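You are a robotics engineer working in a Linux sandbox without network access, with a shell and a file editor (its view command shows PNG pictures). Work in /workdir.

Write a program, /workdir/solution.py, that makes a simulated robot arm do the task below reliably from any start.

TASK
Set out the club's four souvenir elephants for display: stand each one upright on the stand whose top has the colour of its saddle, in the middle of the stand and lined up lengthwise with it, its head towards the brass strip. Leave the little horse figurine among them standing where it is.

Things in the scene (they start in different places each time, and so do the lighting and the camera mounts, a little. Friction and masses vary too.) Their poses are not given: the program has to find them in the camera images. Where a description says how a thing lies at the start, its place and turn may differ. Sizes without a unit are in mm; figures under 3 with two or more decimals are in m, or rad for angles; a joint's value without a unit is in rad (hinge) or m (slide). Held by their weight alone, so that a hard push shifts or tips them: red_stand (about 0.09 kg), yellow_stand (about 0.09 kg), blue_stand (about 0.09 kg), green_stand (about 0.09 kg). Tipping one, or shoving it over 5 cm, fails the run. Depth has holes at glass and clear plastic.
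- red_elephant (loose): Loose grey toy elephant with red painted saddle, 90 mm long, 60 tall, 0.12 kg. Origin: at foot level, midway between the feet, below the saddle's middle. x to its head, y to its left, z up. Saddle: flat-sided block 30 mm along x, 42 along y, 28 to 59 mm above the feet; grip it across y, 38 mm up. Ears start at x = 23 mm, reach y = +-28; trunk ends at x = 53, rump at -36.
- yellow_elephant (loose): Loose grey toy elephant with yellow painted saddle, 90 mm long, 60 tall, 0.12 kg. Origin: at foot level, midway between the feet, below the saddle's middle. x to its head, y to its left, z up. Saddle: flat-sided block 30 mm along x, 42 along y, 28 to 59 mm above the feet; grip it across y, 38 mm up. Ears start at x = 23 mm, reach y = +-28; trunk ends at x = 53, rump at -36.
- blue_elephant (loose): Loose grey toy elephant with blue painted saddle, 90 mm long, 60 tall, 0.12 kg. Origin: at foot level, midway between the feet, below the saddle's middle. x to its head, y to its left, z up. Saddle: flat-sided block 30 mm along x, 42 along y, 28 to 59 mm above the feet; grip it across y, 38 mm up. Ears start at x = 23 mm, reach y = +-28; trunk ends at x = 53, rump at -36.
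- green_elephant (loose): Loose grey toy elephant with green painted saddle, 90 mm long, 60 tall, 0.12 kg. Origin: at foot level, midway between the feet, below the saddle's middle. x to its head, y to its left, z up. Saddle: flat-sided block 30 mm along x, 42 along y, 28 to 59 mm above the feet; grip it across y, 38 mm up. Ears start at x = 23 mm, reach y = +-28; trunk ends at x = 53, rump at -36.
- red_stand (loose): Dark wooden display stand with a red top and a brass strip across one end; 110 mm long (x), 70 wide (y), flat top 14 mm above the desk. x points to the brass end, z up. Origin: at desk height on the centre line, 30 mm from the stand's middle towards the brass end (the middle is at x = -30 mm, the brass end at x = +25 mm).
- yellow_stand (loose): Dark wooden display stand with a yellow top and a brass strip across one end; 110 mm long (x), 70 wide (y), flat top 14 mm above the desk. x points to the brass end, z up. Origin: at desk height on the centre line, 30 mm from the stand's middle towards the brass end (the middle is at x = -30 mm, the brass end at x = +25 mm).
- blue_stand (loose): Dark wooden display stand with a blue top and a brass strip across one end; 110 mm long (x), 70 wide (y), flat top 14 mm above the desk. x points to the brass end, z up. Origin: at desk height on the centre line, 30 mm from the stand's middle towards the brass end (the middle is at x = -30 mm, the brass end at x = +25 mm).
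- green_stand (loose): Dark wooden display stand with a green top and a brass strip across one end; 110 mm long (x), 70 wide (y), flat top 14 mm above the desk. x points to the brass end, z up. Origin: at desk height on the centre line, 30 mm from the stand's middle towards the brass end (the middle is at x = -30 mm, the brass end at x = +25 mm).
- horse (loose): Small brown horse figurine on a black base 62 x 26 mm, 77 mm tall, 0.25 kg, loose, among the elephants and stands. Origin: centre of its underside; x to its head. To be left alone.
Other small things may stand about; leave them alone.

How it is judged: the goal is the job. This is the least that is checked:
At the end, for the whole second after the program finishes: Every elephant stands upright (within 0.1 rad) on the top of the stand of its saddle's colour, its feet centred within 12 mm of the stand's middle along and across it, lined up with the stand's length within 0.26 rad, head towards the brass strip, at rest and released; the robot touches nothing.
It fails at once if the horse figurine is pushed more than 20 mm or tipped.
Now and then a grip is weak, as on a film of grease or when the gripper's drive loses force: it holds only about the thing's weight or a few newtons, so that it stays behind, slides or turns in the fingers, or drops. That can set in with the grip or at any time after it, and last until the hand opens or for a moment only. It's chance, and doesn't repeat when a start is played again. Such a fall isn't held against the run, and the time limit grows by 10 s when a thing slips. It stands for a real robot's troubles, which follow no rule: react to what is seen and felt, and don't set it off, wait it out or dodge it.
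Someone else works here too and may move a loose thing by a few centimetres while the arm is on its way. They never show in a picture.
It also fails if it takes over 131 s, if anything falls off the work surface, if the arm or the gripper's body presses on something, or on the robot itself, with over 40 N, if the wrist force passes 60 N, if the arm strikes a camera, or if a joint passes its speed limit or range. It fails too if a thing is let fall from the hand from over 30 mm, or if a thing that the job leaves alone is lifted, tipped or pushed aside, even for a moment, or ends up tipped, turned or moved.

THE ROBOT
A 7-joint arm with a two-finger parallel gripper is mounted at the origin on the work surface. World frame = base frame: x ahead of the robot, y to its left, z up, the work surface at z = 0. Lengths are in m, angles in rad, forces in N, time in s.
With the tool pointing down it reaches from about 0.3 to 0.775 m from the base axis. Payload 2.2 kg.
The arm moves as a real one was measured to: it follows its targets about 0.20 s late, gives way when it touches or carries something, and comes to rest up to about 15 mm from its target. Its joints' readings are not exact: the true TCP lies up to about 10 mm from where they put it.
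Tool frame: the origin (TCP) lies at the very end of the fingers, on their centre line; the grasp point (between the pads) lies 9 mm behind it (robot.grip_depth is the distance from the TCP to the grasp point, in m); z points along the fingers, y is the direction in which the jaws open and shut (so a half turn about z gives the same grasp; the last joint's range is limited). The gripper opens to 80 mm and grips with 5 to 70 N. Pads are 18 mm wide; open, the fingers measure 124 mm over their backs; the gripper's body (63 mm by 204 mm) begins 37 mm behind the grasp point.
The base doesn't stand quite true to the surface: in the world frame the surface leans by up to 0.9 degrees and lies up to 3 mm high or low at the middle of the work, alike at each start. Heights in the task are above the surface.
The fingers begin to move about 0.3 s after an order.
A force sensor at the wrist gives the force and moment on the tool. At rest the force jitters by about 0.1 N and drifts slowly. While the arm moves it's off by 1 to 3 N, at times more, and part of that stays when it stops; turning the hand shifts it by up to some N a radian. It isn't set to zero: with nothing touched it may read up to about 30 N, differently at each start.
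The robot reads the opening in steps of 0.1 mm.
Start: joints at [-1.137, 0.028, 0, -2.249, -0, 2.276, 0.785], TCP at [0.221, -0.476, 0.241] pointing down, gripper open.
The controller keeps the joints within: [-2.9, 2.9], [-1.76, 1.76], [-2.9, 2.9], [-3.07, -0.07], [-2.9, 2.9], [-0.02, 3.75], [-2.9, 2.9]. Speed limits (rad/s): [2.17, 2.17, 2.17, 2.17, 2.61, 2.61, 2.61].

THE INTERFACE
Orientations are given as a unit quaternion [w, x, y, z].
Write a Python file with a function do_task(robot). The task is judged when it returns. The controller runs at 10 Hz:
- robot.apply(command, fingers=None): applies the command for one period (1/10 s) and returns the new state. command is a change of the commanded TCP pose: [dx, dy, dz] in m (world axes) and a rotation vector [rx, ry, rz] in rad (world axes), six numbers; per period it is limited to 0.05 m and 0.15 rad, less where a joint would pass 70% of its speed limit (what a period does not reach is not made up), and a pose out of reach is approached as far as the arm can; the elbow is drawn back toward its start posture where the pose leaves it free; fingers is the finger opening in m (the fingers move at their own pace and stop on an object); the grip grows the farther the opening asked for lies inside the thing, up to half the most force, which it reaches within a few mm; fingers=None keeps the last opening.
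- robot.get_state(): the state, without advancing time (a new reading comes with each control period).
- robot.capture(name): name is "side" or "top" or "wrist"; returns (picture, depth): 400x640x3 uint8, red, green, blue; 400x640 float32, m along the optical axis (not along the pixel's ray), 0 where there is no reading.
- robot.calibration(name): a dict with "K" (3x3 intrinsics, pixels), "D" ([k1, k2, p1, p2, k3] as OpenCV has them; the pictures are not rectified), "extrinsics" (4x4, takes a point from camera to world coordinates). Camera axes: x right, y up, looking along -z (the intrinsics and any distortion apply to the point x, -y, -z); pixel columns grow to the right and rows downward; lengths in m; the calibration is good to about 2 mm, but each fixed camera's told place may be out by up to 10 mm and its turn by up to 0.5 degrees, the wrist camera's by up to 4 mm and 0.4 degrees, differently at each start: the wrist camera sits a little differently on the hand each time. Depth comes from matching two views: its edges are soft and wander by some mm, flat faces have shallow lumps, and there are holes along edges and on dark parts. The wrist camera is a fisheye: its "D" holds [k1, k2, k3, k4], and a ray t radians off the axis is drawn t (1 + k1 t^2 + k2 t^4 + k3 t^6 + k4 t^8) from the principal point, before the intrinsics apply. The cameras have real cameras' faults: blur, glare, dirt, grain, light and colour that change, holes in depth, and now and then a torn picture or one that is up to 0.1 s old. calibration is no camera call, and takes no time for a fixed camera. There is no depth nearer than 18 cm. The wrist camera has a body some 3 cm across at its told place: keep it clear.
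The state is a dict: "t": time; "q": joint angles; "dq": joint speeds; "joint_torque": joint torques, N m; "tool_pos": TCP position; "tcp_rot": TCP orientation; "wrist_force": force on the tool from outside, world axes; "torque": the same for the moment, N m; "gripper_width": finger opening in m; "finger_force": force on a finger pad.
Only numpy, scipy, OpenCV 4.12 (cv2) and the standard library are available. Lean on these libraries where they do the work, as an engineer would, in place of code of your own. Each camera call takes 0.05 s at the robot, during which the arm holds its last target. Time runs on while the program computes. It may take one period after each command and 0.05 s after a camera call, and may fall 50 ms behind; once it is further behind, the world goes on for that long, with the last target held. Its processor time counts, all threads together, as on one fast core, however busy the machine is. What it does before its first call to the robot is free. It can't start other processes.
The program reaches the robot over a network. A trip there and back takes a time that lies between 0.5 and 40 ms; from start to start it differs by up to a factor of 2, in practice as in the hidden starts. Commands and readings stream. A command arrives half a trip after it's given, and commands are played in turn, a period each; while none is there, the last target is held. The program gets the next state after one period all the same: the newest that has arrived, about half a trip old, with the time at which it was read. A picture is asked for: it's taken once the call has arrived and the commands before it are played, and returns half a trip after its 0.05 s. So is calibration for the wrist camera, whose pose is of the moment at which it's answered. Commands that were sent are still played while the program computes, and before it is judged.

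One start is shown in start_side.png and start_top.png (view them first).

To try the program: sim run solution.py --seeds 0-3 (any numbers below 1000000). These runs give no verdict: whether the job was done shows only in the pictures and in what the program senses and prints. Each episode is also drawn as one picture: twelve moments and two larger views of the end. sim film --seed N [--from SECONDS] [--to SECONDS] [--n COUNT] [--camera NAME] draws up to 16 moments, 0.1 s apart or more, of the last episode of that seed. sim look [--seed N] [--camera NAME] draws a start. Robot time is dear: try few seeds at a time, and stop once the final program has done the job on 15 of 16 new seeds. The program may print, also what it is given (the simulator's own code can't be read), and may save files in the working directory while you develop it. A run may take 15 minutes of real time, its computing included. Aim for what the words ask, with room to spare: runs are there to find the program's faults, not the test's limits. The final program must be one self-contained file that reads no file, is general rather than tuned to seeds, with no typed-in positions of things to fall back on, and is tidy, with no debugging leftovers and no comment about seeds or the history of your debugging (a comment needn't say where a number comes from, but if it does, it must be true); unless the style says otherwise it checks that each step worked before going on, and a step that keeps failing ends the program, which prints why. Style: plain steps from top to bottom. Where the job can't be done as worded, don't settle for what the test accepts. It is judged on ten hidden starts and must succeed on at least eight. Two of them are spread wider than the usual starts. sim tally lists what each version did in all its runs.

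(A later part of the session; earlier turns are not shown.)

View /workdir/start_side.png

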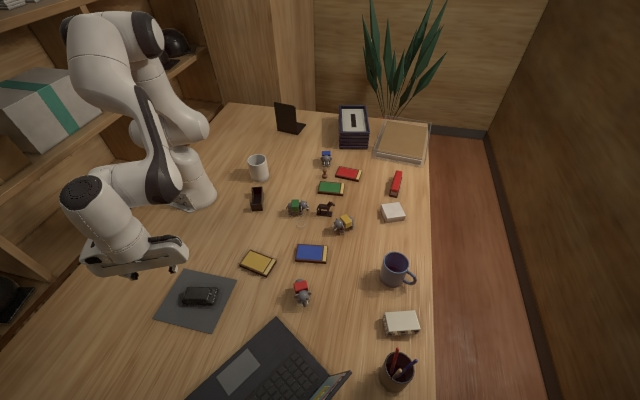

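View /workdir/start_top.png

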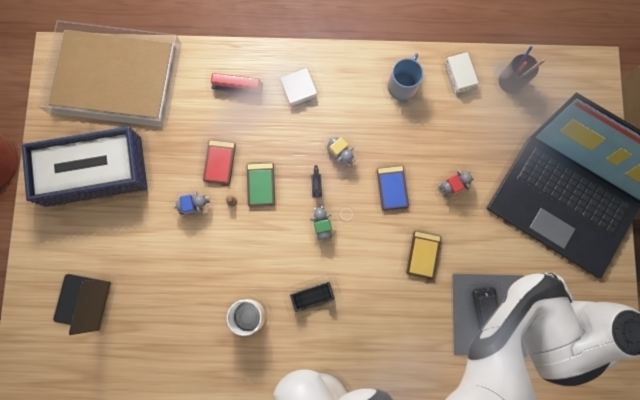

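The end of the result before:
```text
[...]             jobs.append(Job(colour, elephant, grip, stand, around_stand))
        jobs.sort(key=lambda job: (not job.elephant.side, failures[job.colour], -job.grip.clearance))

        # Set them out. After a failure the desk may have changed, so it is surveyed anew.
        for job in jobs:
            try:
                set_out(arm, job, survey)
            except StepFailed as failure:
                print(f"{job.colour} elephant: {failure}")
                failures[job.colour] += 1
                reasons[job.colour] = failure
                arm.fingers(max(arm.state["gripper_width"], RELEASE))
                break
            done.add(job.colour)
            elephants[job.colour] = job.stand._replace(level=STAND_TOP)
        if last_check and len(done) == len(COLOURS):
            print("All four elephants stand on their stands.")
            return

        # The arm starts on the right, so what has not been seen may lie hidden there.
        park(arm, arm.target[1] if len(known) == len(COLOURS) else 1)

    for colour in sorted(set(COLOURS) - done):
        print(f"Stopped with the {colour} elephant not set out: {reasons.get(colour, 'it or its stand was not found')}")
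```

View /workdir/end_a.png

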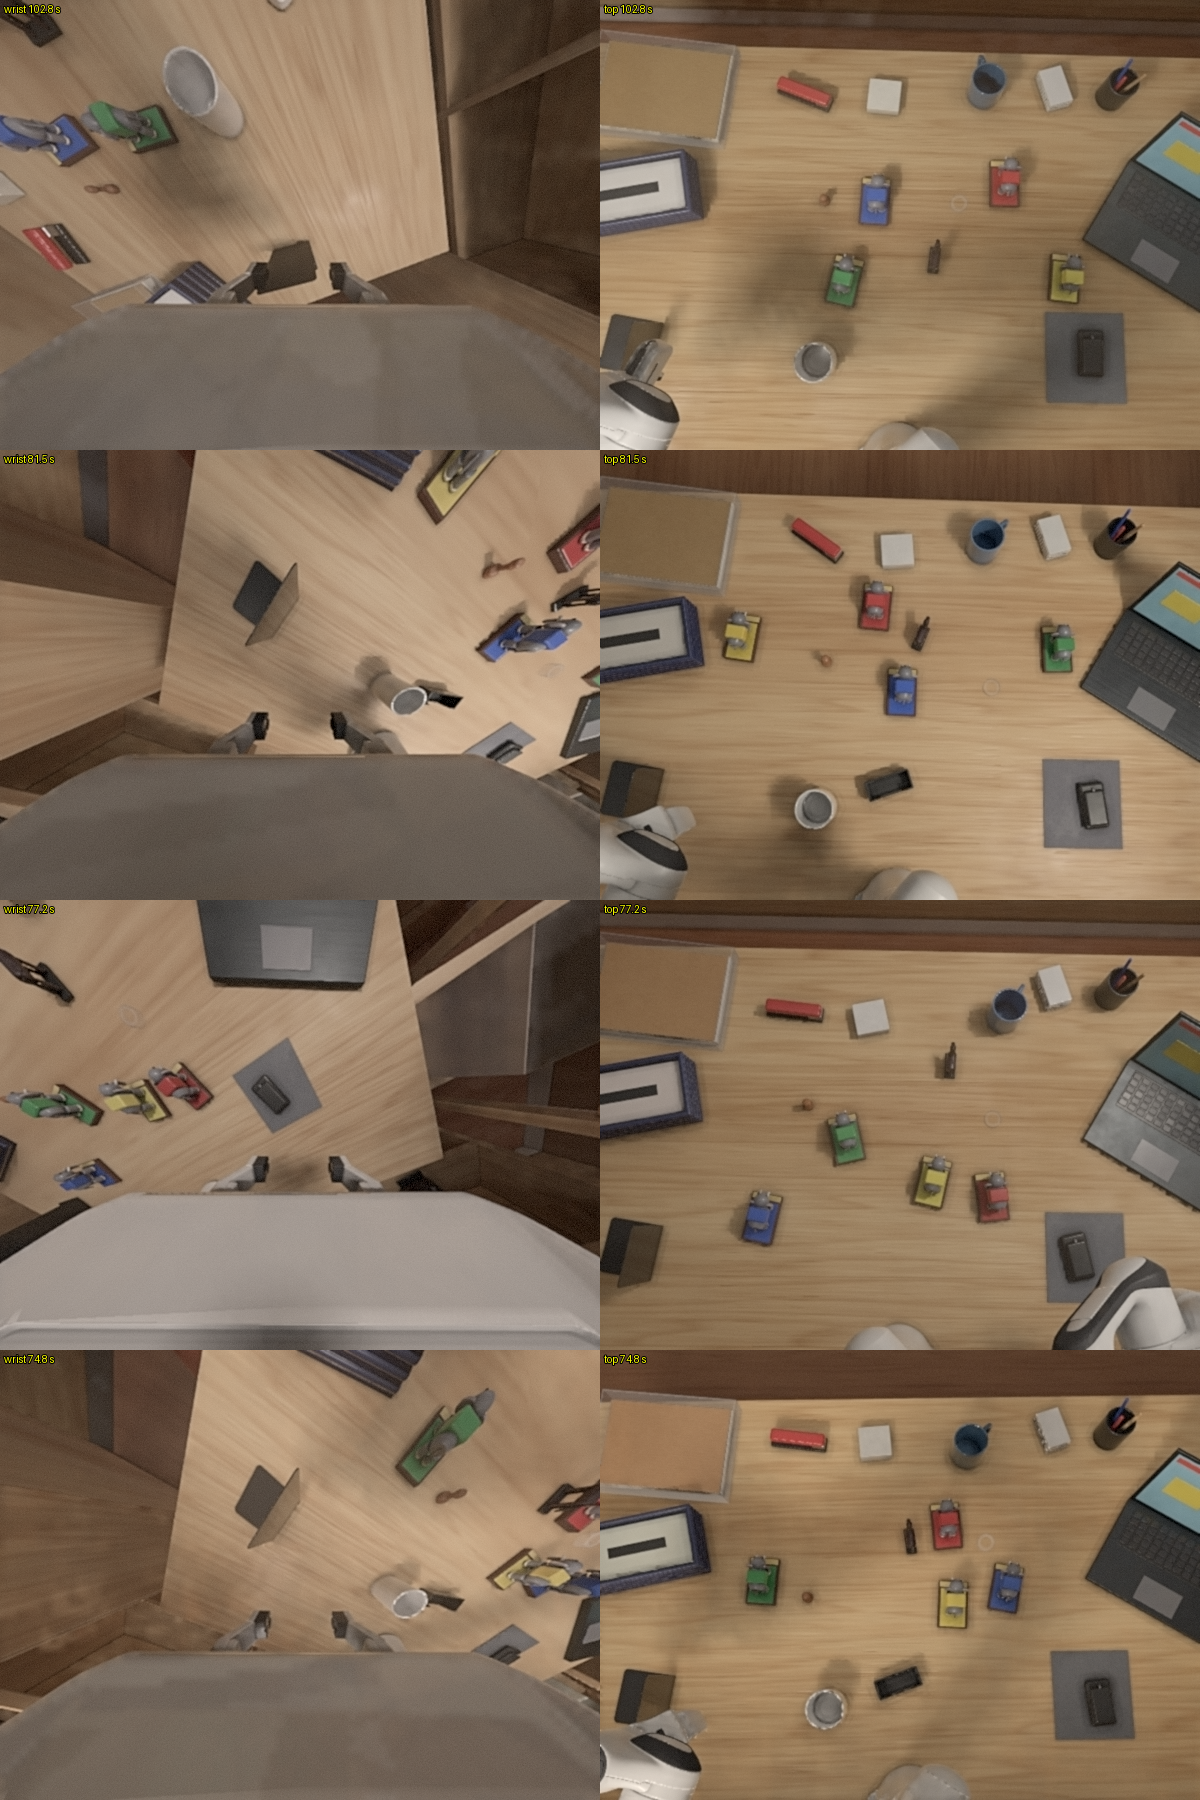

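```bash
cd /workdir && sim run solution.py --seeds 104-107 | cut -c1-260
```

```bash
cd /workdir && sed -n 305,570p solution.py
```

```text
seed 104: ran (72.27 s, 2.61 s of it while the program computed)
  peaks (forces smoothed over 0.04 s; joint_speed as a share of its limit): {'wrist_N': 7.34, 'joint_speed': 0.56}
  printed:
    blue elephant: in place at 19 s, off by 1.5 mm along, 2.2 mm across, 0.01 rad
    yellow elephant: in place at 35 s, off by 0.2 mm along, 1.5 mm across, 0.00 rad
    red elephant: in place at 52 s, off by 1.6 mm along, 0.9 mm across, 0.01 rad
    green elephant: in place at 69 s, off by 0.1 mm along, 1.4 mm across, 0.01 rad
    All four elephants stand on their stands.
seed 105: ran (77.71 s, 2.59 s of it while the program computed)
  peaks (forces smoothed over 0.04 s; joint_speed as a share of its limit): {'wrist_N': 6.05, 'joint_speed': 0.6}; upsets: ['red_elephant was moved 29 mm at 11.6 s']
  printed:
    blue elephant: in place at 19 s, off by 0.7 mm along, 4.7 mm across, 0.03 rad
    green elephant: in place at 37 s, off by 0.6 mm along, 2.1 mm across, 0.14 rad
    red elephant: in place at 55 s, off by 1.2 mm along, 0.8 mm across, 0.01 rad
    yellow elephant: in place at 74 s, off by 1.8 mm along, 1.7 mm across, 0.01 rad
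    All four elephants stand on their stands.
seed 106: ran (78.12 s, 2.73 s of it while the program computed)
  peaks (forces smoothed over 0.04 s; joint_speed as a share of its limit): {'wrist_N': 5.65, 'joint_speed': 0.61}
  printed:
    blue elephant: in place at 19 s, off by 0.9 mm along, 2.0 mm across, 0.01 rad
    red elephant: in place at 37 s, off by 0.2 mm along, 1.7 mm across, 0.01 rad
    yellow elephant: in place at 55 s, off by 4.1 mm along, 3.2 mm across, 0.01 rad
    green elephant: in place at 74 s, off by 0.2 mm along, 1.2 mm across, 0.03 rad
    All four elephants stand on their stands.
seed 107: ran (77.57 s, 2.62 s of it while the program computed)
  peaks (forces smoothed over 0.04 s; joint_speed as a share of its limit): {'wrist_N': 6.48, 'joint_speed': 0.64}
  printed:
    blue elephant: in place at 20 s, off by 2.4 mm along, 3.1 mm across, 0.02 rad
    green elephant: in place at 38 s, off by 1.0 mm along, 0.6 mm across, 0.02 rad
    red elephant: in place at 55 s, off by 1.6 mm along, 4.0 mm across, 0.00 rad
    yellow elephant: in place at 73 s, off by 3.2 mm along, 1.4 mm across, 0.01 rad
    All four elephants stand on their stands.
seed 104 drawn, picture: /workdir/pics/film_46_104.png
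seed 105 drawn, picture: /workdir/pics/film_46_105.png
seed 106 drawn, picture: /workdir/pics/film_46_106.png
seed 107 drawn, picture: /workdir/pics/film_46_107.png
4 run
```

```text
    fits = []
    for side, shape in SHAPES.items():
        level = STAND_TOP if top > shape.top + STAND_TOP / 2 else 0.0
        if abs(top - level - shape.top) < 0.011:
            pose, misfit = fit_shape(shape, np.clip(heights - level, 0, 0.065), any_tint(picture))
            fits.append((misfit, side, level, pose))
    if not fits:
        return None
    misfit, side, level, pose = min(fits)
    colour, contrast = name_colour(picture, pose, SHAPES[side].saddle, SHAPES[side].hide)
    if misfit > 0.18 or contrast < 0.03:
        return None
    return colour, Thing(pose + [*centre, 0], level, side, contrast / misfit)


def find_elephants(view, near=None):
    return clearest(fit_elephant(view, spot) for spot in raised_spots(view, 0.036, 0.083, 0.033, near))


def fit_saddle(view, colour, guess, top, shift, half_width=SADDLE_WIDTH / 2):
    """Refine a saddle's pose on the outline of its upper face; also that outline's contrast."""
    paint = tints(picture_map(view, guess[:2], top - 0.002))[colour]
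    # An end that faces the camera shows its painted face too, so its edge counts for little.
    camera = view.calibration["extrinsics"][:3, 3]
    ahead = ((camera[:2] - guess[:2]) @ turn(guess[2]))[0] / camera[2]
    weights = np.array([0.2 if ahead > 0.15 else 1, 0.2 if ahead < -0.15 else 1, 1, 1])

    def outline(poses, gap=0.002):
        return edge_steps(paint, poses, 0, 0.015, half_width, gap) @ weights / weights.sum()

    pose = best_pose(lambda poses: outline(poses, 0.004), np.array([0, 0, guess[2]]), shift, 0.2, 11, 5)
    pose = best_pose(outline, pose, 0.003, 0.09)
    pose = best_pose(outline, pose, 0.001, 0.03)
    return pose + [*guess[:2], 0], outline(pose, 0.005)[0]


# ---------------------------------------------------------------- finding stands

SLAB = grid(np.arange(-0.060, 0.061, 0.008), np.arange(-0.044, 0.045, 0.008))  # points on and about a stand
ON_SLAB = (np.abs(SLAB) < [0.055, 0.035]).all(axis=1)
PANEL = grid([-0.046, -0.038, -0.030, 0.032], [-0.024, 0.024])                 # its colour, beside an elephant


def fit_stand(view, centre):
    """The colour of the stand at a spot and the pose of its middle, or None if there is none."""
    raised = np.clip(height_map(view, centre) / STAND_TOP, 0, 1)

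    def relief(poses):
        values = sample(raised, poses, SLAB)
        return values[:, ON_SLAB].mean(axis=1) - values[:, ~ON_SLAB].mean(axis=1)

    rough = best_pose(relief, np.zeros(3), 0.042, np.pi / 2, 13, 17)
    rough = best_pose(relief, rough, 0.006, 0.12)
    if relief(rough)[0] < 0.53:
        return None
    picture = picture_map(view, centre, STAND_TOP)
    colour, contrast = name_colour(picture, rough, PANEL, SLAB[~ON_SLAB])
    light = np.log(picture.max(axis=2) + 0.12)
    paint = tints(picture)[colour] + 0.5 * light

    def markings(poses, gap=0.002):
        """The coloured panel and the brass strip stand out from the dark wood about them."""
        return (edge_steps(paint, poses, -0.007, 0.045, 0.030, gap).sum(axis=1)
                + edge_steps(light, poses, 0.048, 0.006, 0.033, gap).mean(axis=1))

    ways = [best_pose(lambda poses: markings(poses, 0.004), rough + [0, 0, flip], 0.006, 0.15, 5)
            for flip in (0, np.pi)]
    ways = np.array([best_pose(markings, pose, 0.003, 0.06) for pose in ways])
    pose = best_pose(markings, ways[markings(ways).argmax()], 0.001, 0.02)
    clarity = markings(pose)[0]
    if contrast < 0.02 or clarity < 0.12:
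        return None
    return colour, Thing(np.r_[centre + pose[:2], wrap(pose[2])], 0.0, 0, clarity)


def find_stands(view, near=None):
    return clearest(fit_stand(view, spot) for spot in raised_spots(view, 0.008, 0.021, 0.04, near))


def misplacement(elephant, stand):
    """How far an elephant is from its place, along and across the stand and in heading."""
    if elephant is None or stand is None or elephant.side or not elephant.level:
        return np.full(3, np.inf)
    along, across = (elephant.pose[:2] - stand.pose[:2]) @ turn(stand.pose[2])
    return np.abs([along, across, wrap(elephant.pose[2] - stand.pose[2])])


# ---------------------------------------------------------------- moving the arm
# A hand pose is (x, y, z, yaw, lean), with x, y and z the grasp point's. The wrist camera is on
# the side that yaw points to, and a positive lean tips the hand that way, about the jaws' axis.

def above(xy, desk, height, yaw, lean):
    return np.r_[xy[:2], desk_z(desk, xy[:2]) + height, yaw, lean]


def orientation(pose):
    return Rotation.from_euler("xyz", [np.pi, pose[4], pose[3]])


def tcp(pose):
    return pose[:3] + orientation(pose).apply([0, 0, GRIP_DEPTH])


def wrist_angle(xy, yaw):
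    """About where the last joint stands for a hand yaw at a place."""
    return np.pi / 4 + np.arctan2(xy[1], xy[0]) - yaw


def nearest_yaw(xy, yaw):
    """The hand yaw within the last joint's range that comes closest to the wanted one."""
    return wrist_angle(xy, 0) - np.clip(wrap(wrist_angle(xy, yaw)), -WRIST_RANGE, WRIST_RANGE)


def can_lean(xy, yaw, lean):
    """Whether the arm has the reach and the wrist's range for a lean."""
    wrist = np.linalg.norm(xy[:2] + turn(yaw) @ [0.22 * np.sin(lean), 0])
    return lean == 0 or (0.27 < wrist < 0.77 and abs(wrist_angle(xy, yaw)) + abs(lean) < WRIST_RANGE + 0.1)


def jacobian(state):
    """How the TCP moves and turns with each joint."""
    frame, columns = np.eye(4), []
    for (a, d, twist), angle in zip(LINKS, state["q"]):
        link = np.eye(4)
        link[:3, :3] = Rotation.from_euler("XZ", [twist, angle]).as_matrix()
        link[:3, 3] = a, -d * np.sin(twist), d * np.cos(twist)
        frame = frame @ link
        columns.append(np.r_[np.cross(frame[:3, 2], state["tool_pos"] - frame[:3, 3]), frame[:3, 2]])
    return np.transpose(columns)


class Arm:
    """Leads the hand through poses, making up for the joints' friction."""

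    def __init__(self, robot):
        self.robot = robot
        self.rays = {name: pixel_rays(robot.calibration(name)) for name in ("top", "wrist")}
        self.state = robot.get_state()
        self.targets = [self.pose_near(0)] * 4
        self.directions = np.zeros(7)  # which way each joint has last been moving, -1 to 1
        self.lead = np.zeros(6)
        self.side_bias = 0.0           # how far to the left the wrist camera sees what is between the pads

    @property
    def target(self):
        return self.targets[-1].copy()

    @property
    def pose(self):
        return self.pose_near(self.target[3])

    @property
    def rotation(self):
        return Rotation.from_quat(self.state["tcp_rot"], scalar_first=True)

    def pose_near(self, yaw):
        """The measured pose, its yaw within half a turn of the given one."""
        _, lean, heading = self.rotation.as_euler("xyz")
        point = self.state["tool_pos"] - self.rotation.apply([0, 0, GRIP_DEPTH])
        return np.r_[point, yaw + wrap(heading - yaw), lean]

    def step(self, target, fingers=None, correct=True):
        """One period towards the target. Each joint is led by its slack, and a PI loop removes the rest."""
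        last = self.target
        command = np.r_[tcp(target) - tcp(last), (orientation(target) * orientation(last).inv()).as_rotvec()]
        if correct:
            due = np.array([0.2, 0.25, 0.35, 0.2]) @ self.targets  # the path, as the arm lags behind it
            error = np.r_[tcp(due) - self.state["tool_pos"], (orientation(due) * self.rotation.inv()).as_rotvec()]
            pace = np.abs((last - self.targets[0]) * LEVERS).max()
            error = np.clip(error, -0.02, 0.02) / (1 + (pace / 0.014) ** 2)
            joints = jacobian(self.state)
            self.directions = np.clip(self.directions + np.linalg.pinv(joints) @ command / 0.007, -1, 1)
            lead = joints @ (self.directions * SLACK) + 0.55 * error
            command += lead - self.lead + 0.15 * error
            self.lead = lead
        self.targets = self.targets[1:] + [np.array(target, float)]
        self.state = self.robot.apply(command, fingers)

    def path(self, goal, speed):
        """Poses that swing smoothly about the base to the goal, keeping the last joint off its limits."""
        start, end = (np.r_[np.hypot(x, y), np.arctan2(y, x), rest] for x, y, *rest in (self.target, goal))
        end[3] = wrist_angle(goal, 0) - np.clip(wrist_angle(goal, goal[3]), -WRIST_RANGE - 0.06, WRIST_RANGE + 0.06)
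        out, swing, rise, spin, tip = end - start
        length = np.linalg.norm([out, swing * max(start[0], end[0]), rise])
        seconds = max(length / speed, abs(spin) / 1.35, abs(spin - swing) / 1.6, abs(tip) / 0.65)
        pace = np.convolve(np.ones(int(seconds * 10) + 1), np.hanning(8)[1:-1])
        polar = start + np.outer(np.cumsum(pace) / pace.sum(), end - start)
        return np.c_[polar[:, 0] * np.cos(polar[:, 1]), polar[:, 0] * np.sin(polar[:, 1]), polar[:, 2:]]

    def move(self, goal, speed, fingers=None):
        for target in self.path(goal, speed):
            self.step(target, fingers)

    def rise(self, z):
        if self.target[2] < z - 0.001:
            self.move(np.r_[self.target[:2], z, self.target[3:]], 0.2)

    def settle(self, tolerance=0.02):
        """Wait until the hand is still and near its target."""
        for _ in range(10):
            before = self.pose
            self.step(self.target)
            still = np.abs((self.pose - before) * LEVERS).max() < 0.0013
            if still and np.linalg.norm((self.pose - self.target) * LEVERS) < tolerance:
                break

    def fingers(self, opening):
        """Give the fingers an order and wait until they have come to rest."""
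        for period in range(20):
            before = self.state["gripper_width"]
            self.step(self.target, opening, correct=False)
            if period >= 5 and abs(self.state["gripper_width"] - before) < 0.001:
                break


# ---------------------------------------------------------------- finding room for the hand

def obstacles(view, pose, elephant):
    """The tops of what stands about a pose, in that pose's axes, apart from the elephant."""
    points = points_near(view, pose, 0.16)
    points = points[points[:, 2] > 0.022]
    x, y = ((points[:, :2] - elephant.pose[:2]) @ turn(elephant.pose[2])).T
    points = points[(x < -0.048) | (x > 0.064) | (np.abs(y) > 0.036) | (points[:, 2] > elephant.level + 0.07)]
    points = points[np.argsort(-points[:, 2])]
    points = points[np.unique(np.rint(points[:, :2] / 0.003) @ [1, 1000], return_index=True)[1]]
    rounded_off = np.clip(0.080 - points[:, 2], 0, 0.008)  # depth shortens thin tops, such as the horse's head
    return np.c_[(points[:, :2] - pose[:2]) @ turn(pose[2]), points[:, 2] + rounded_off]


def clearance(points, height, opening, lean, flip=0):
    """The room, up to 30 mm, between the points and the hand as its grasp point comes down to that height."""
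    points = points[(np.abs(points[:, 1]) < 0.13) & (points[:, 2] > height - 0.04)]
    if len(points) < 2:
        return 0.03
    # The hand's outline is a set of bars along the jaws' axis: x, height over the grasp point, half length.
    fingers = [(x, z, opening / 2 + back) for x in (-0.006, 0.006)
               for z, back in ((-0.009, 0.011), (0.001, 0.016), (0.012, 0.022))]
    underside = [(x, 0.037, 0.102) for x in np.linspace(-0.028, 0.028, 7)]
    sides = [(x, z, 0.102) for x in (-0.028, 0.028) for z in (0.06, 0.085)]
    camera = [(CAMERA_AHEAD + x, 0.067, 0.02) for x in (-0.015, 0, 0.015)]
    wrist = [(x, z, 0.05) for x in (-0.046, 0.046) for z in (0.11, 0.13, 0.15)]
    bars = np.array(fingers + underside + sides + camera + wrist)
    bar_x, bar_z = (bars[:, :2] @ turn(lean) * [np.cos(flip), 1]).T
    x, y, z = points.T[:, :, None]
    gaps = np.array([np.abs(x - bar_x) - 0.004, np.abs(y) - bars[:, 2], height + bar_z - z])
    distances = np.linalg.norm(np.maximum(gaps, 0), axis=0) + np.minimum(gaps.max(axis=0), 0)
    return min(np.sort(distances.min(axis=1))[1], 0.03)  # a lone point may be noise


def choose_grip(view, elephant, stand, around_stand, present_yaw):
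    """The grip with the most room at elephant and stand; with room to spare, the low, wide and upright one."""
    around_elephant = obstacles(view, elephant.pose, elephant)
    grips = []
    for lean, flip in grid([0, 0.17, -0.17, 0.34, -0.34], [0, np.pi]):
        if lean and min(grips)[1].clearance > 0.012:
            break
        yaw, last_yaw = (nearest_yaw(thing.pose, thing.pose[2] + flip) for thing in (elephant, stand))
        if (abs(wrap(yaw - elephant.pose[2] - flip)) > 0.03
                or not (can_lean(elephant.pose, yaw, lean) and can_lean(stand.pose, last_yaw, lean))):
            continue
        askew = abs(wrap(last_yaw - stand.pose[2] - flip)) > 0.08  # a second grip then has to line it up
        effort = 3 * abs(lean) + 3 * askew + 0.2 * (abs(yaw - present_yaw) + abs(last_yaw - yaw))
        for height in (0.042, 0.046, 0.050, 0.054, 0.058):
            at_stand = clearance(around_stand, STAND_TOP + height, RELEASE, lean, flip)
            for opening in (0.056, 0.062, 0.068):
                room = min(at_stand, clearance(around_elephant, elephant.level + height, opening, lean, flip))
```

```bash
cd /workdir && cat > ends.py <<'E'
import sys,glob,cv2,numpy as np
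rows=[]
for s in sys.argv[1:]:
    f=sorted(glob.glob(f'pics/film_*_{s}.png'),key=lambda p:int(p.split('_')[1]))[-1]
    im=cv2.imread(f)
    rows.append(np.hstack([cv2.resize(im[:225,:300],(600,450)),im[675:,600:]]))
cv2.imwrite('end_a.png',np.vstack(rows))
E
python3 ends.py 104 105 106 107
```

View /workdir/end_a.png

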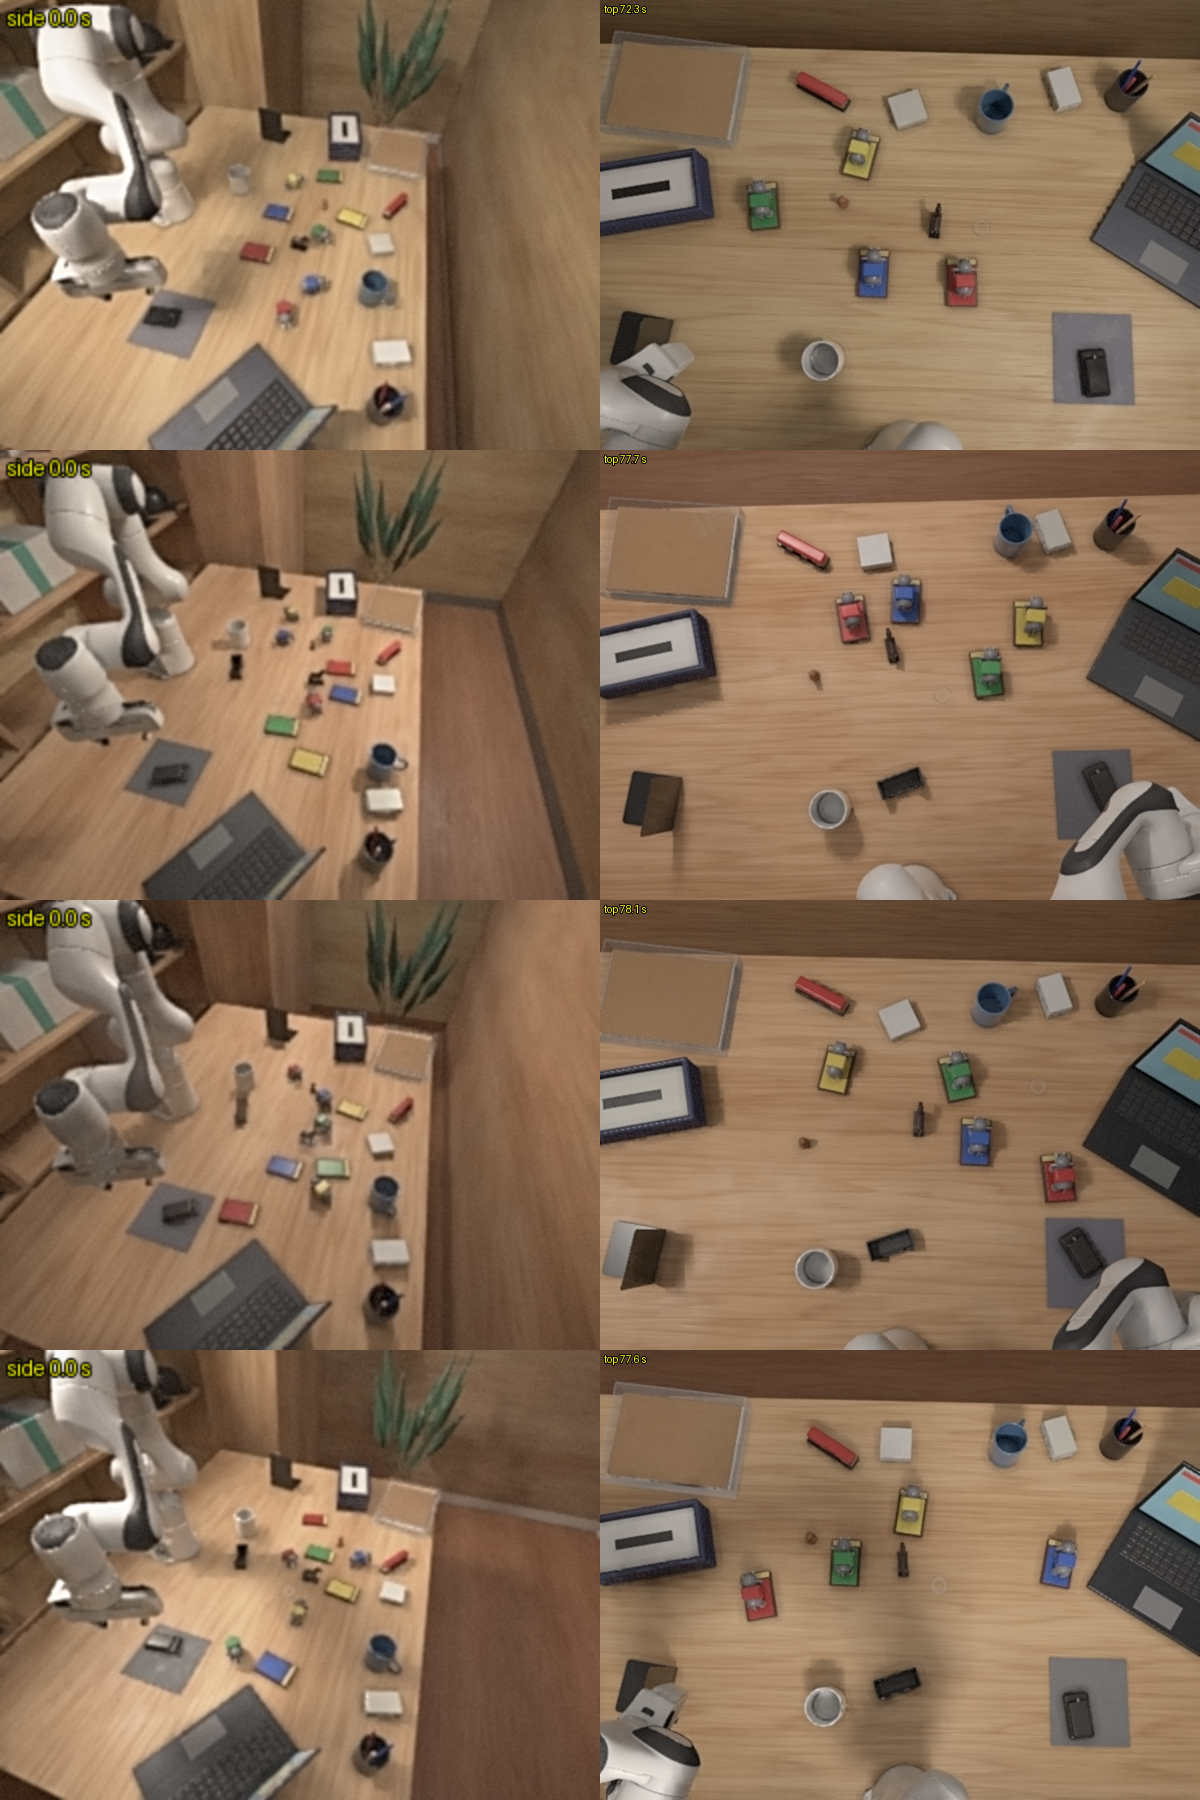

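```bash
cd /workdir && sim run solution.py --seeds 108-111 | cut -c1-260; sim look --seed 105 --camera top; python3 -c "
import cv2,glob
for f in sorted(glob.glob('pics/look*105*')): print(f,cv2.imread(f).shape)"
```

```text
seed 108: ran (97.12 s, 3.14 s of it while the program computed)
  peaks (forces smoothed over 0.04 s; joint_speed as a share of its limit): {'wrist_N': 4.79, 'joint_speed': 0.61}; upsets: ['red_elephant was moved 27 mm at 60.6 s']
  printed:
    yellow elephant: in place at 40 s, off by 1.3 mm along, 2.4 mm across, 0.01 rad
    blue elephant: in place at 58 s, off by 1.2 mm along, 4.2 mm across, 0.03 rad
    green elephant: in place at 76 s, off by 3.0 mm along, 3.9 mm across, 0.01 rad
    red elephant: in place at 93 s, off by 1.3 mm along, 2.6 mm across, 0.00 rad
    All four elephants stand on their stands.
seed 109: ran (85.78 s, 2.53 s of it while the program computed)
  peaks (forces smoothed over 0.04 s; joint_speed as a share of its limit): {'wrist_N': 7.83, 'joint_speed': 0.62}
  printed:
    blue elephant: in place at 18 s, off by 2.3 mm along, 2.8 mm across, 0.00 rad
    green elephant: in place at 36 s, off by 0.6 mm along, 2.0 mm across, 0.02 rad
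    red elephant: the grip was weak, so it was put back
    red elephant: in place at 65 s, off by 0.7 mm along, 3.2 mm across, 0.02 rad
    yellow elephant: in place at 82 s, off by 1.7 mm along, 1.6 mm across, 0.01 rad
    All four elephants stand on their stands.
seed 110: ran (99.05 s, 3.13 s of it while the program computed)
  peaks (forces smoothed over 0.04 s; joint_speed as a share of its limit): {'wrist_N': 6.7, 'joint_speed': 0.59}
  printed:
    blue elephant: in place at 19 s, off by 3.1 mm along, 0.5 mm across, 0.01 rad
    green elephant: the grip was weak, so it was put back
    green elephant: the grip was weak, so it was put back
    green elephant: in place at 58 s, off by 1.3 mm along, 1.7 mm across, 0.01 rad
    red elephant: in place at 76 s, off by 0.3 mm along, 0.8 mm across, 0.01 rad
    yellow elephant: in place at 95 s, off by 2.2 mm along, 1.1 mm across, 0.01 rad
    All four elephants stand on their stands.
seed 111: ran (90.41 s, 2.47 s of it while the program computed)
  peaks (forces smoothed over 0.04 s; joint_speed as a share of its limit): {'wrist_N': 4.69, 'joint_speed': 0.62}
  printed:
    blue elephant: in place at 19 s, off by 2.3 mm along, 3.2 mm across, 0.00 rad
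    green elephant: in place at 37 s, off by 0.8 mm along, 2.8 mm across, 0.01 rad
    yellow elephant: the grip was weak, so it was put back
    yellow elephant: in place at 68 s, off by 0.2 mm along, 2.7 mm across, 0.01 rad
    red elephant: in place at 86 s, off by 4.0 mm along, 2.7 mm across, 0.02 rad
    All four elephants stand on their stands.
seed 108 drawn, picture: /workdir/pics/film_50_108.png
seed 109 drawn, picture: /workdir/pics/film_50_109.png
seed 110 drawn, picture: /workdir/pics/film_50_110.png
seed 111 drawn, picture: /workdir/pics/film_50_111.png
4 run
picture: /workdir/pics/look_8.png
```

```bash
cd /workdir && sim film --seed 108 --from 4 --to 40 --n 16 --camera wrist; for s in 108 109 110 111; do sim look --seed $s --camera top; done; python3 -c "
import cv2
print(cv2.imread('pics/look_8.png').shape)"
```

```text
picture: /workdir/pics/part_2_108.png
picture: /workdir/pics/look_9.png
picture: /workdir/pics/look_10.png
picture: /workdir/pics/look_11.png
picture: /workdir/pics/look_12.png
(400, 640, 3)
```

View /workdir/pics/part_2_108.png

```bash
cd /workdir && cat > ends.py <<'E'
import sys,glob,cv2,numpy as np
rows=[]
for a in sys.argv[1:]:
    s,l=a.split(':')
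    f=sorted(glob.glob(f'pics/film_*_{s}.png'),key=lambda p:int(p.split('_')[1]))[-1]
    end=cv2.imread(f)[675:,600:]
    st=cv2.imread(f'pics/look_{l}.png')
    st=cv2.resize(st,(720,450))[:,60:660]
    mix=np.dstack([cv2.cvtColor(st,6),cv2.cvtColor(end,6),cv2.cvtColor(end,6)])
    rows.append(np.hstack([st,end,mix]))
cv2.imwrite('end_a.png',np.vstack(rows))
E
python3 ends.py 108:9 109:10 110:11 111:12
```

View /workdir/end_a.png

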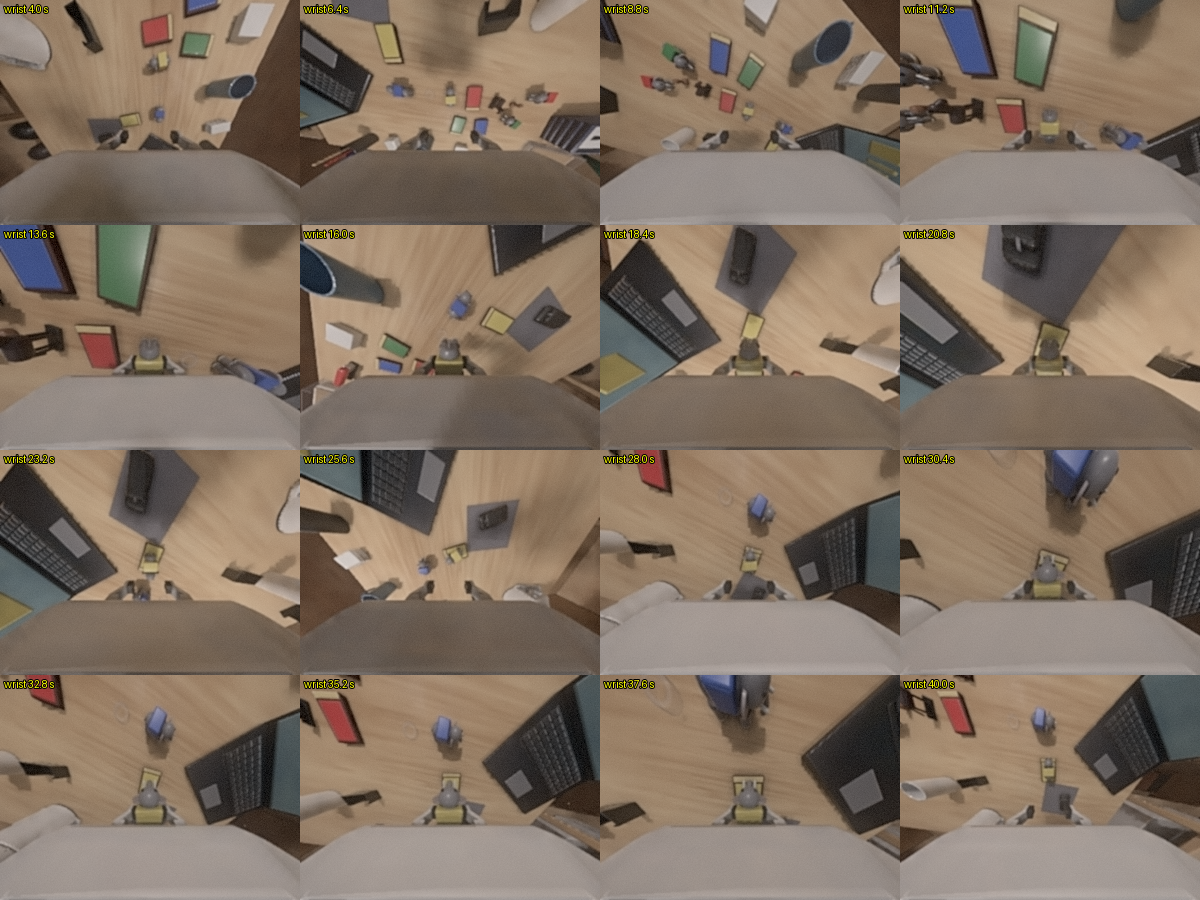

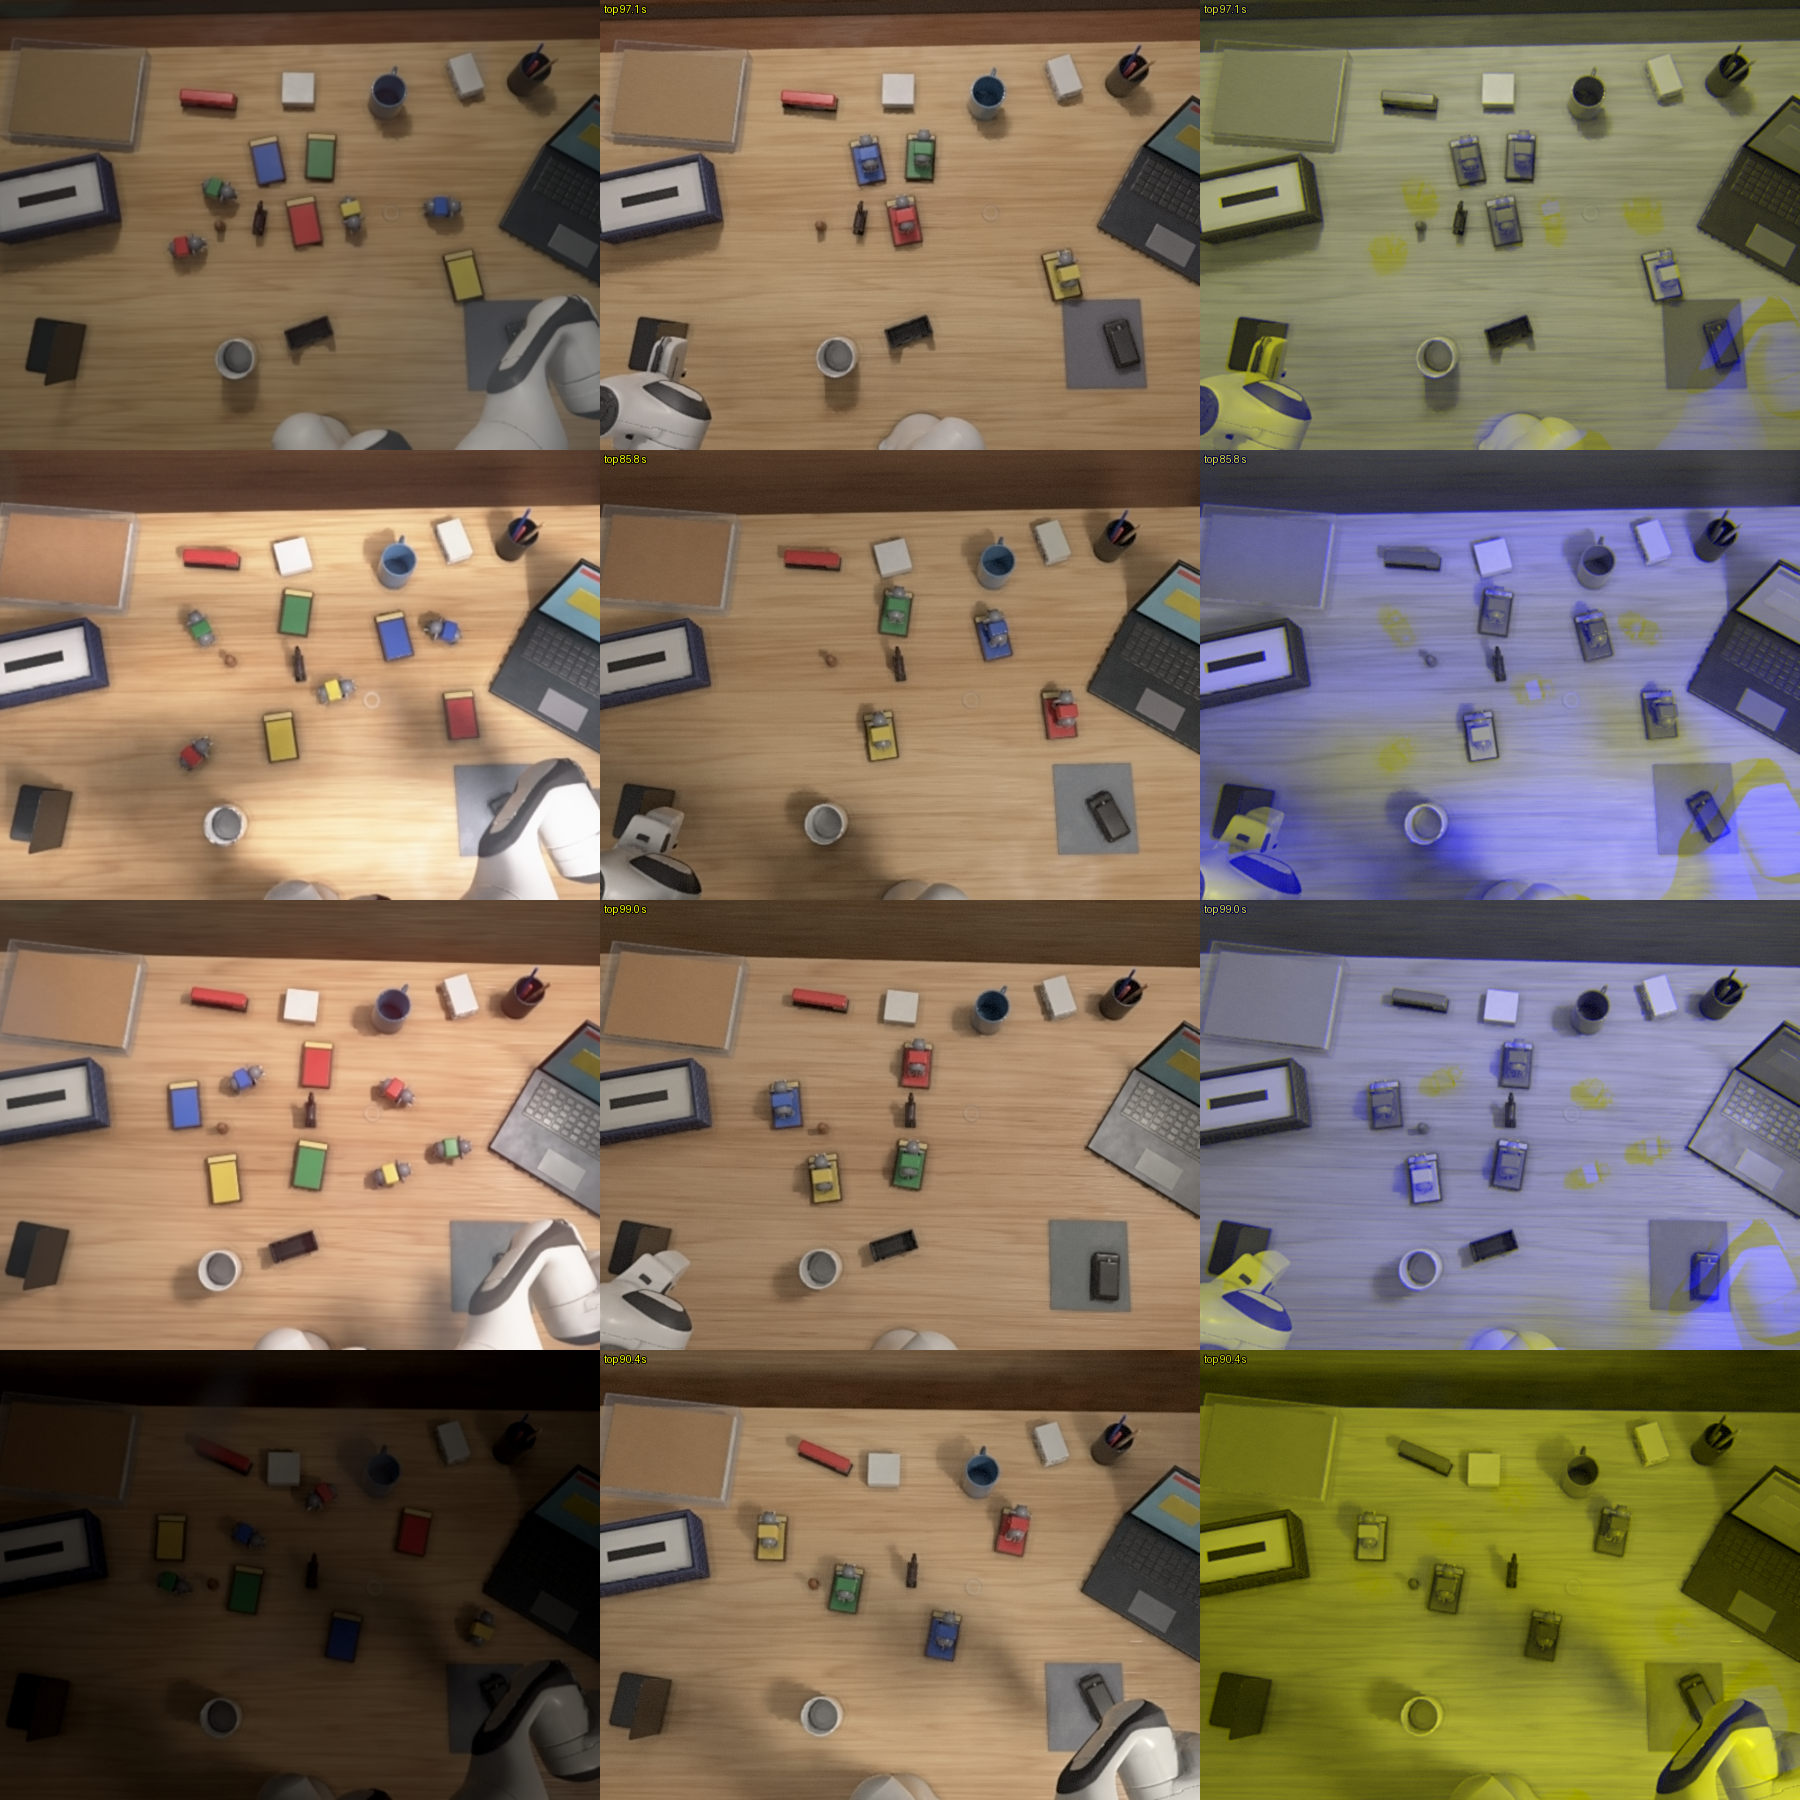

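```bash
cd /workdir && sim run solution.py --seeds 112-115 | cut -c1-260; for s in 112 113 114 115; do sim look --seed $s --camera top; done
```

```text
seed 112: ran (96.45 s, 2.67 s of it while the program computed)
  peaks (forces smoothed over 0.04 s; joint_speed as a share of its limit): {'wrist_N': 8.25, 'joint_speed': 0.61}
  printed:
    green elephant: in place at 19 s, off by 1.3 mm along, 1.5 mm across, 0.02 rad
    yellow elephant: in place at 53 s, off by 2.7 mm along, 1.1 mm across, 0.01 rad
    blue elephant: in place at 74 s, off by 2.5 mm along, 1.1 mm across, 0.01 rad
    red elephant: in place at 92 s, off by 1.3 mm along, 1.3 mm across, 0.02 rad
    All four elephants stand on their stands.
seed 113: ran (72.46 s, 2.41 s of it while the program computed)
  peaks (forces smoothed over 0.04 s; joint_speed as a share of its limit): {'wrist_N': 6.74, 'joint_speed': 0.6}
  printed:
    yellow elephant: in place at 19 s, off by 1.2 mm along, 1.3 mm across, 0.02 rad
    blue elephant: in place at 36 s, off by 2.0 mm along, 1.7 mm across, 0.00 rad
    green elephant: in place at 52 s, off by 0.2 mm along, 1.1 mm across, 0.01 rad
    red elephant: in place at 69 s, off by 1.9 mm along, 1.6 mm across, 0.01 rad
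    All four elephants stand on their stands.
seed 114: ran (77.27 s, 2.41 s of it while the program computed)
  peaks (forces smoothed over 0.04 s; joint_speed as a share of its limit): {'wrist_N': 6.55, 'joint_speed': 0.6}
  printed:
    blue elephant: in place at 19 s, off by 5.1 mm along, 2.5 mm across, 0.00 rad
    green elephant: in place at 37 s, off by 0.9 mm along, 2.3 mm across, 0.03 rad
    yellow elephant: in place at 55 s, off by 0.3 mm along, 3.3 mm across, 0.01 rad
    red elephant: in place at 73 s, off by 0.3 mm along, 3.1 mm across, 0.00 rad
    All four elephants stand on their stands.
seed 115: ran (75.5 s, 2.3 s of it while the program computed)
  peaks (forces smoothed over 0.04 s; joint_speed as a share of its limit): {'wrist_N': 6.82, 'joint_speed': 0.5}
  printed:
    yellow elephant: in place at 19 s, off by 0.9 mm along, 3.3 mm across, 0.02 rad
    blue elephant: in place at 37 s, off by 0.5 mm along, 3.4 mm across, 0.02 rad
    red elephant: in place at 54 s, off by 2.4 mm along, 4.1 mm across, 0.01 rad
    green elephant: in place at 71 s, off by 0.4 mm along, 0.9 mm across, 0.00 rad
    All four elephants stand on their stands.
seed 112 drawn, picture: /workdir/pics/film_54_112.png
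seed 113 drawn, picture: /workdir/pics/film_54_113.png
seed 114 drawn, picture: /workdir/pics/film_54_114.png
seed 115 drawn, picture: /workdir/pics/film_54_115.png
4 run
picture: /workdir/pics/look_13.png
picture: /workdir/pics/look_14.png
picture: /workdir/pics/look_15.png
picture: /workdir/pics/look_16.png
```

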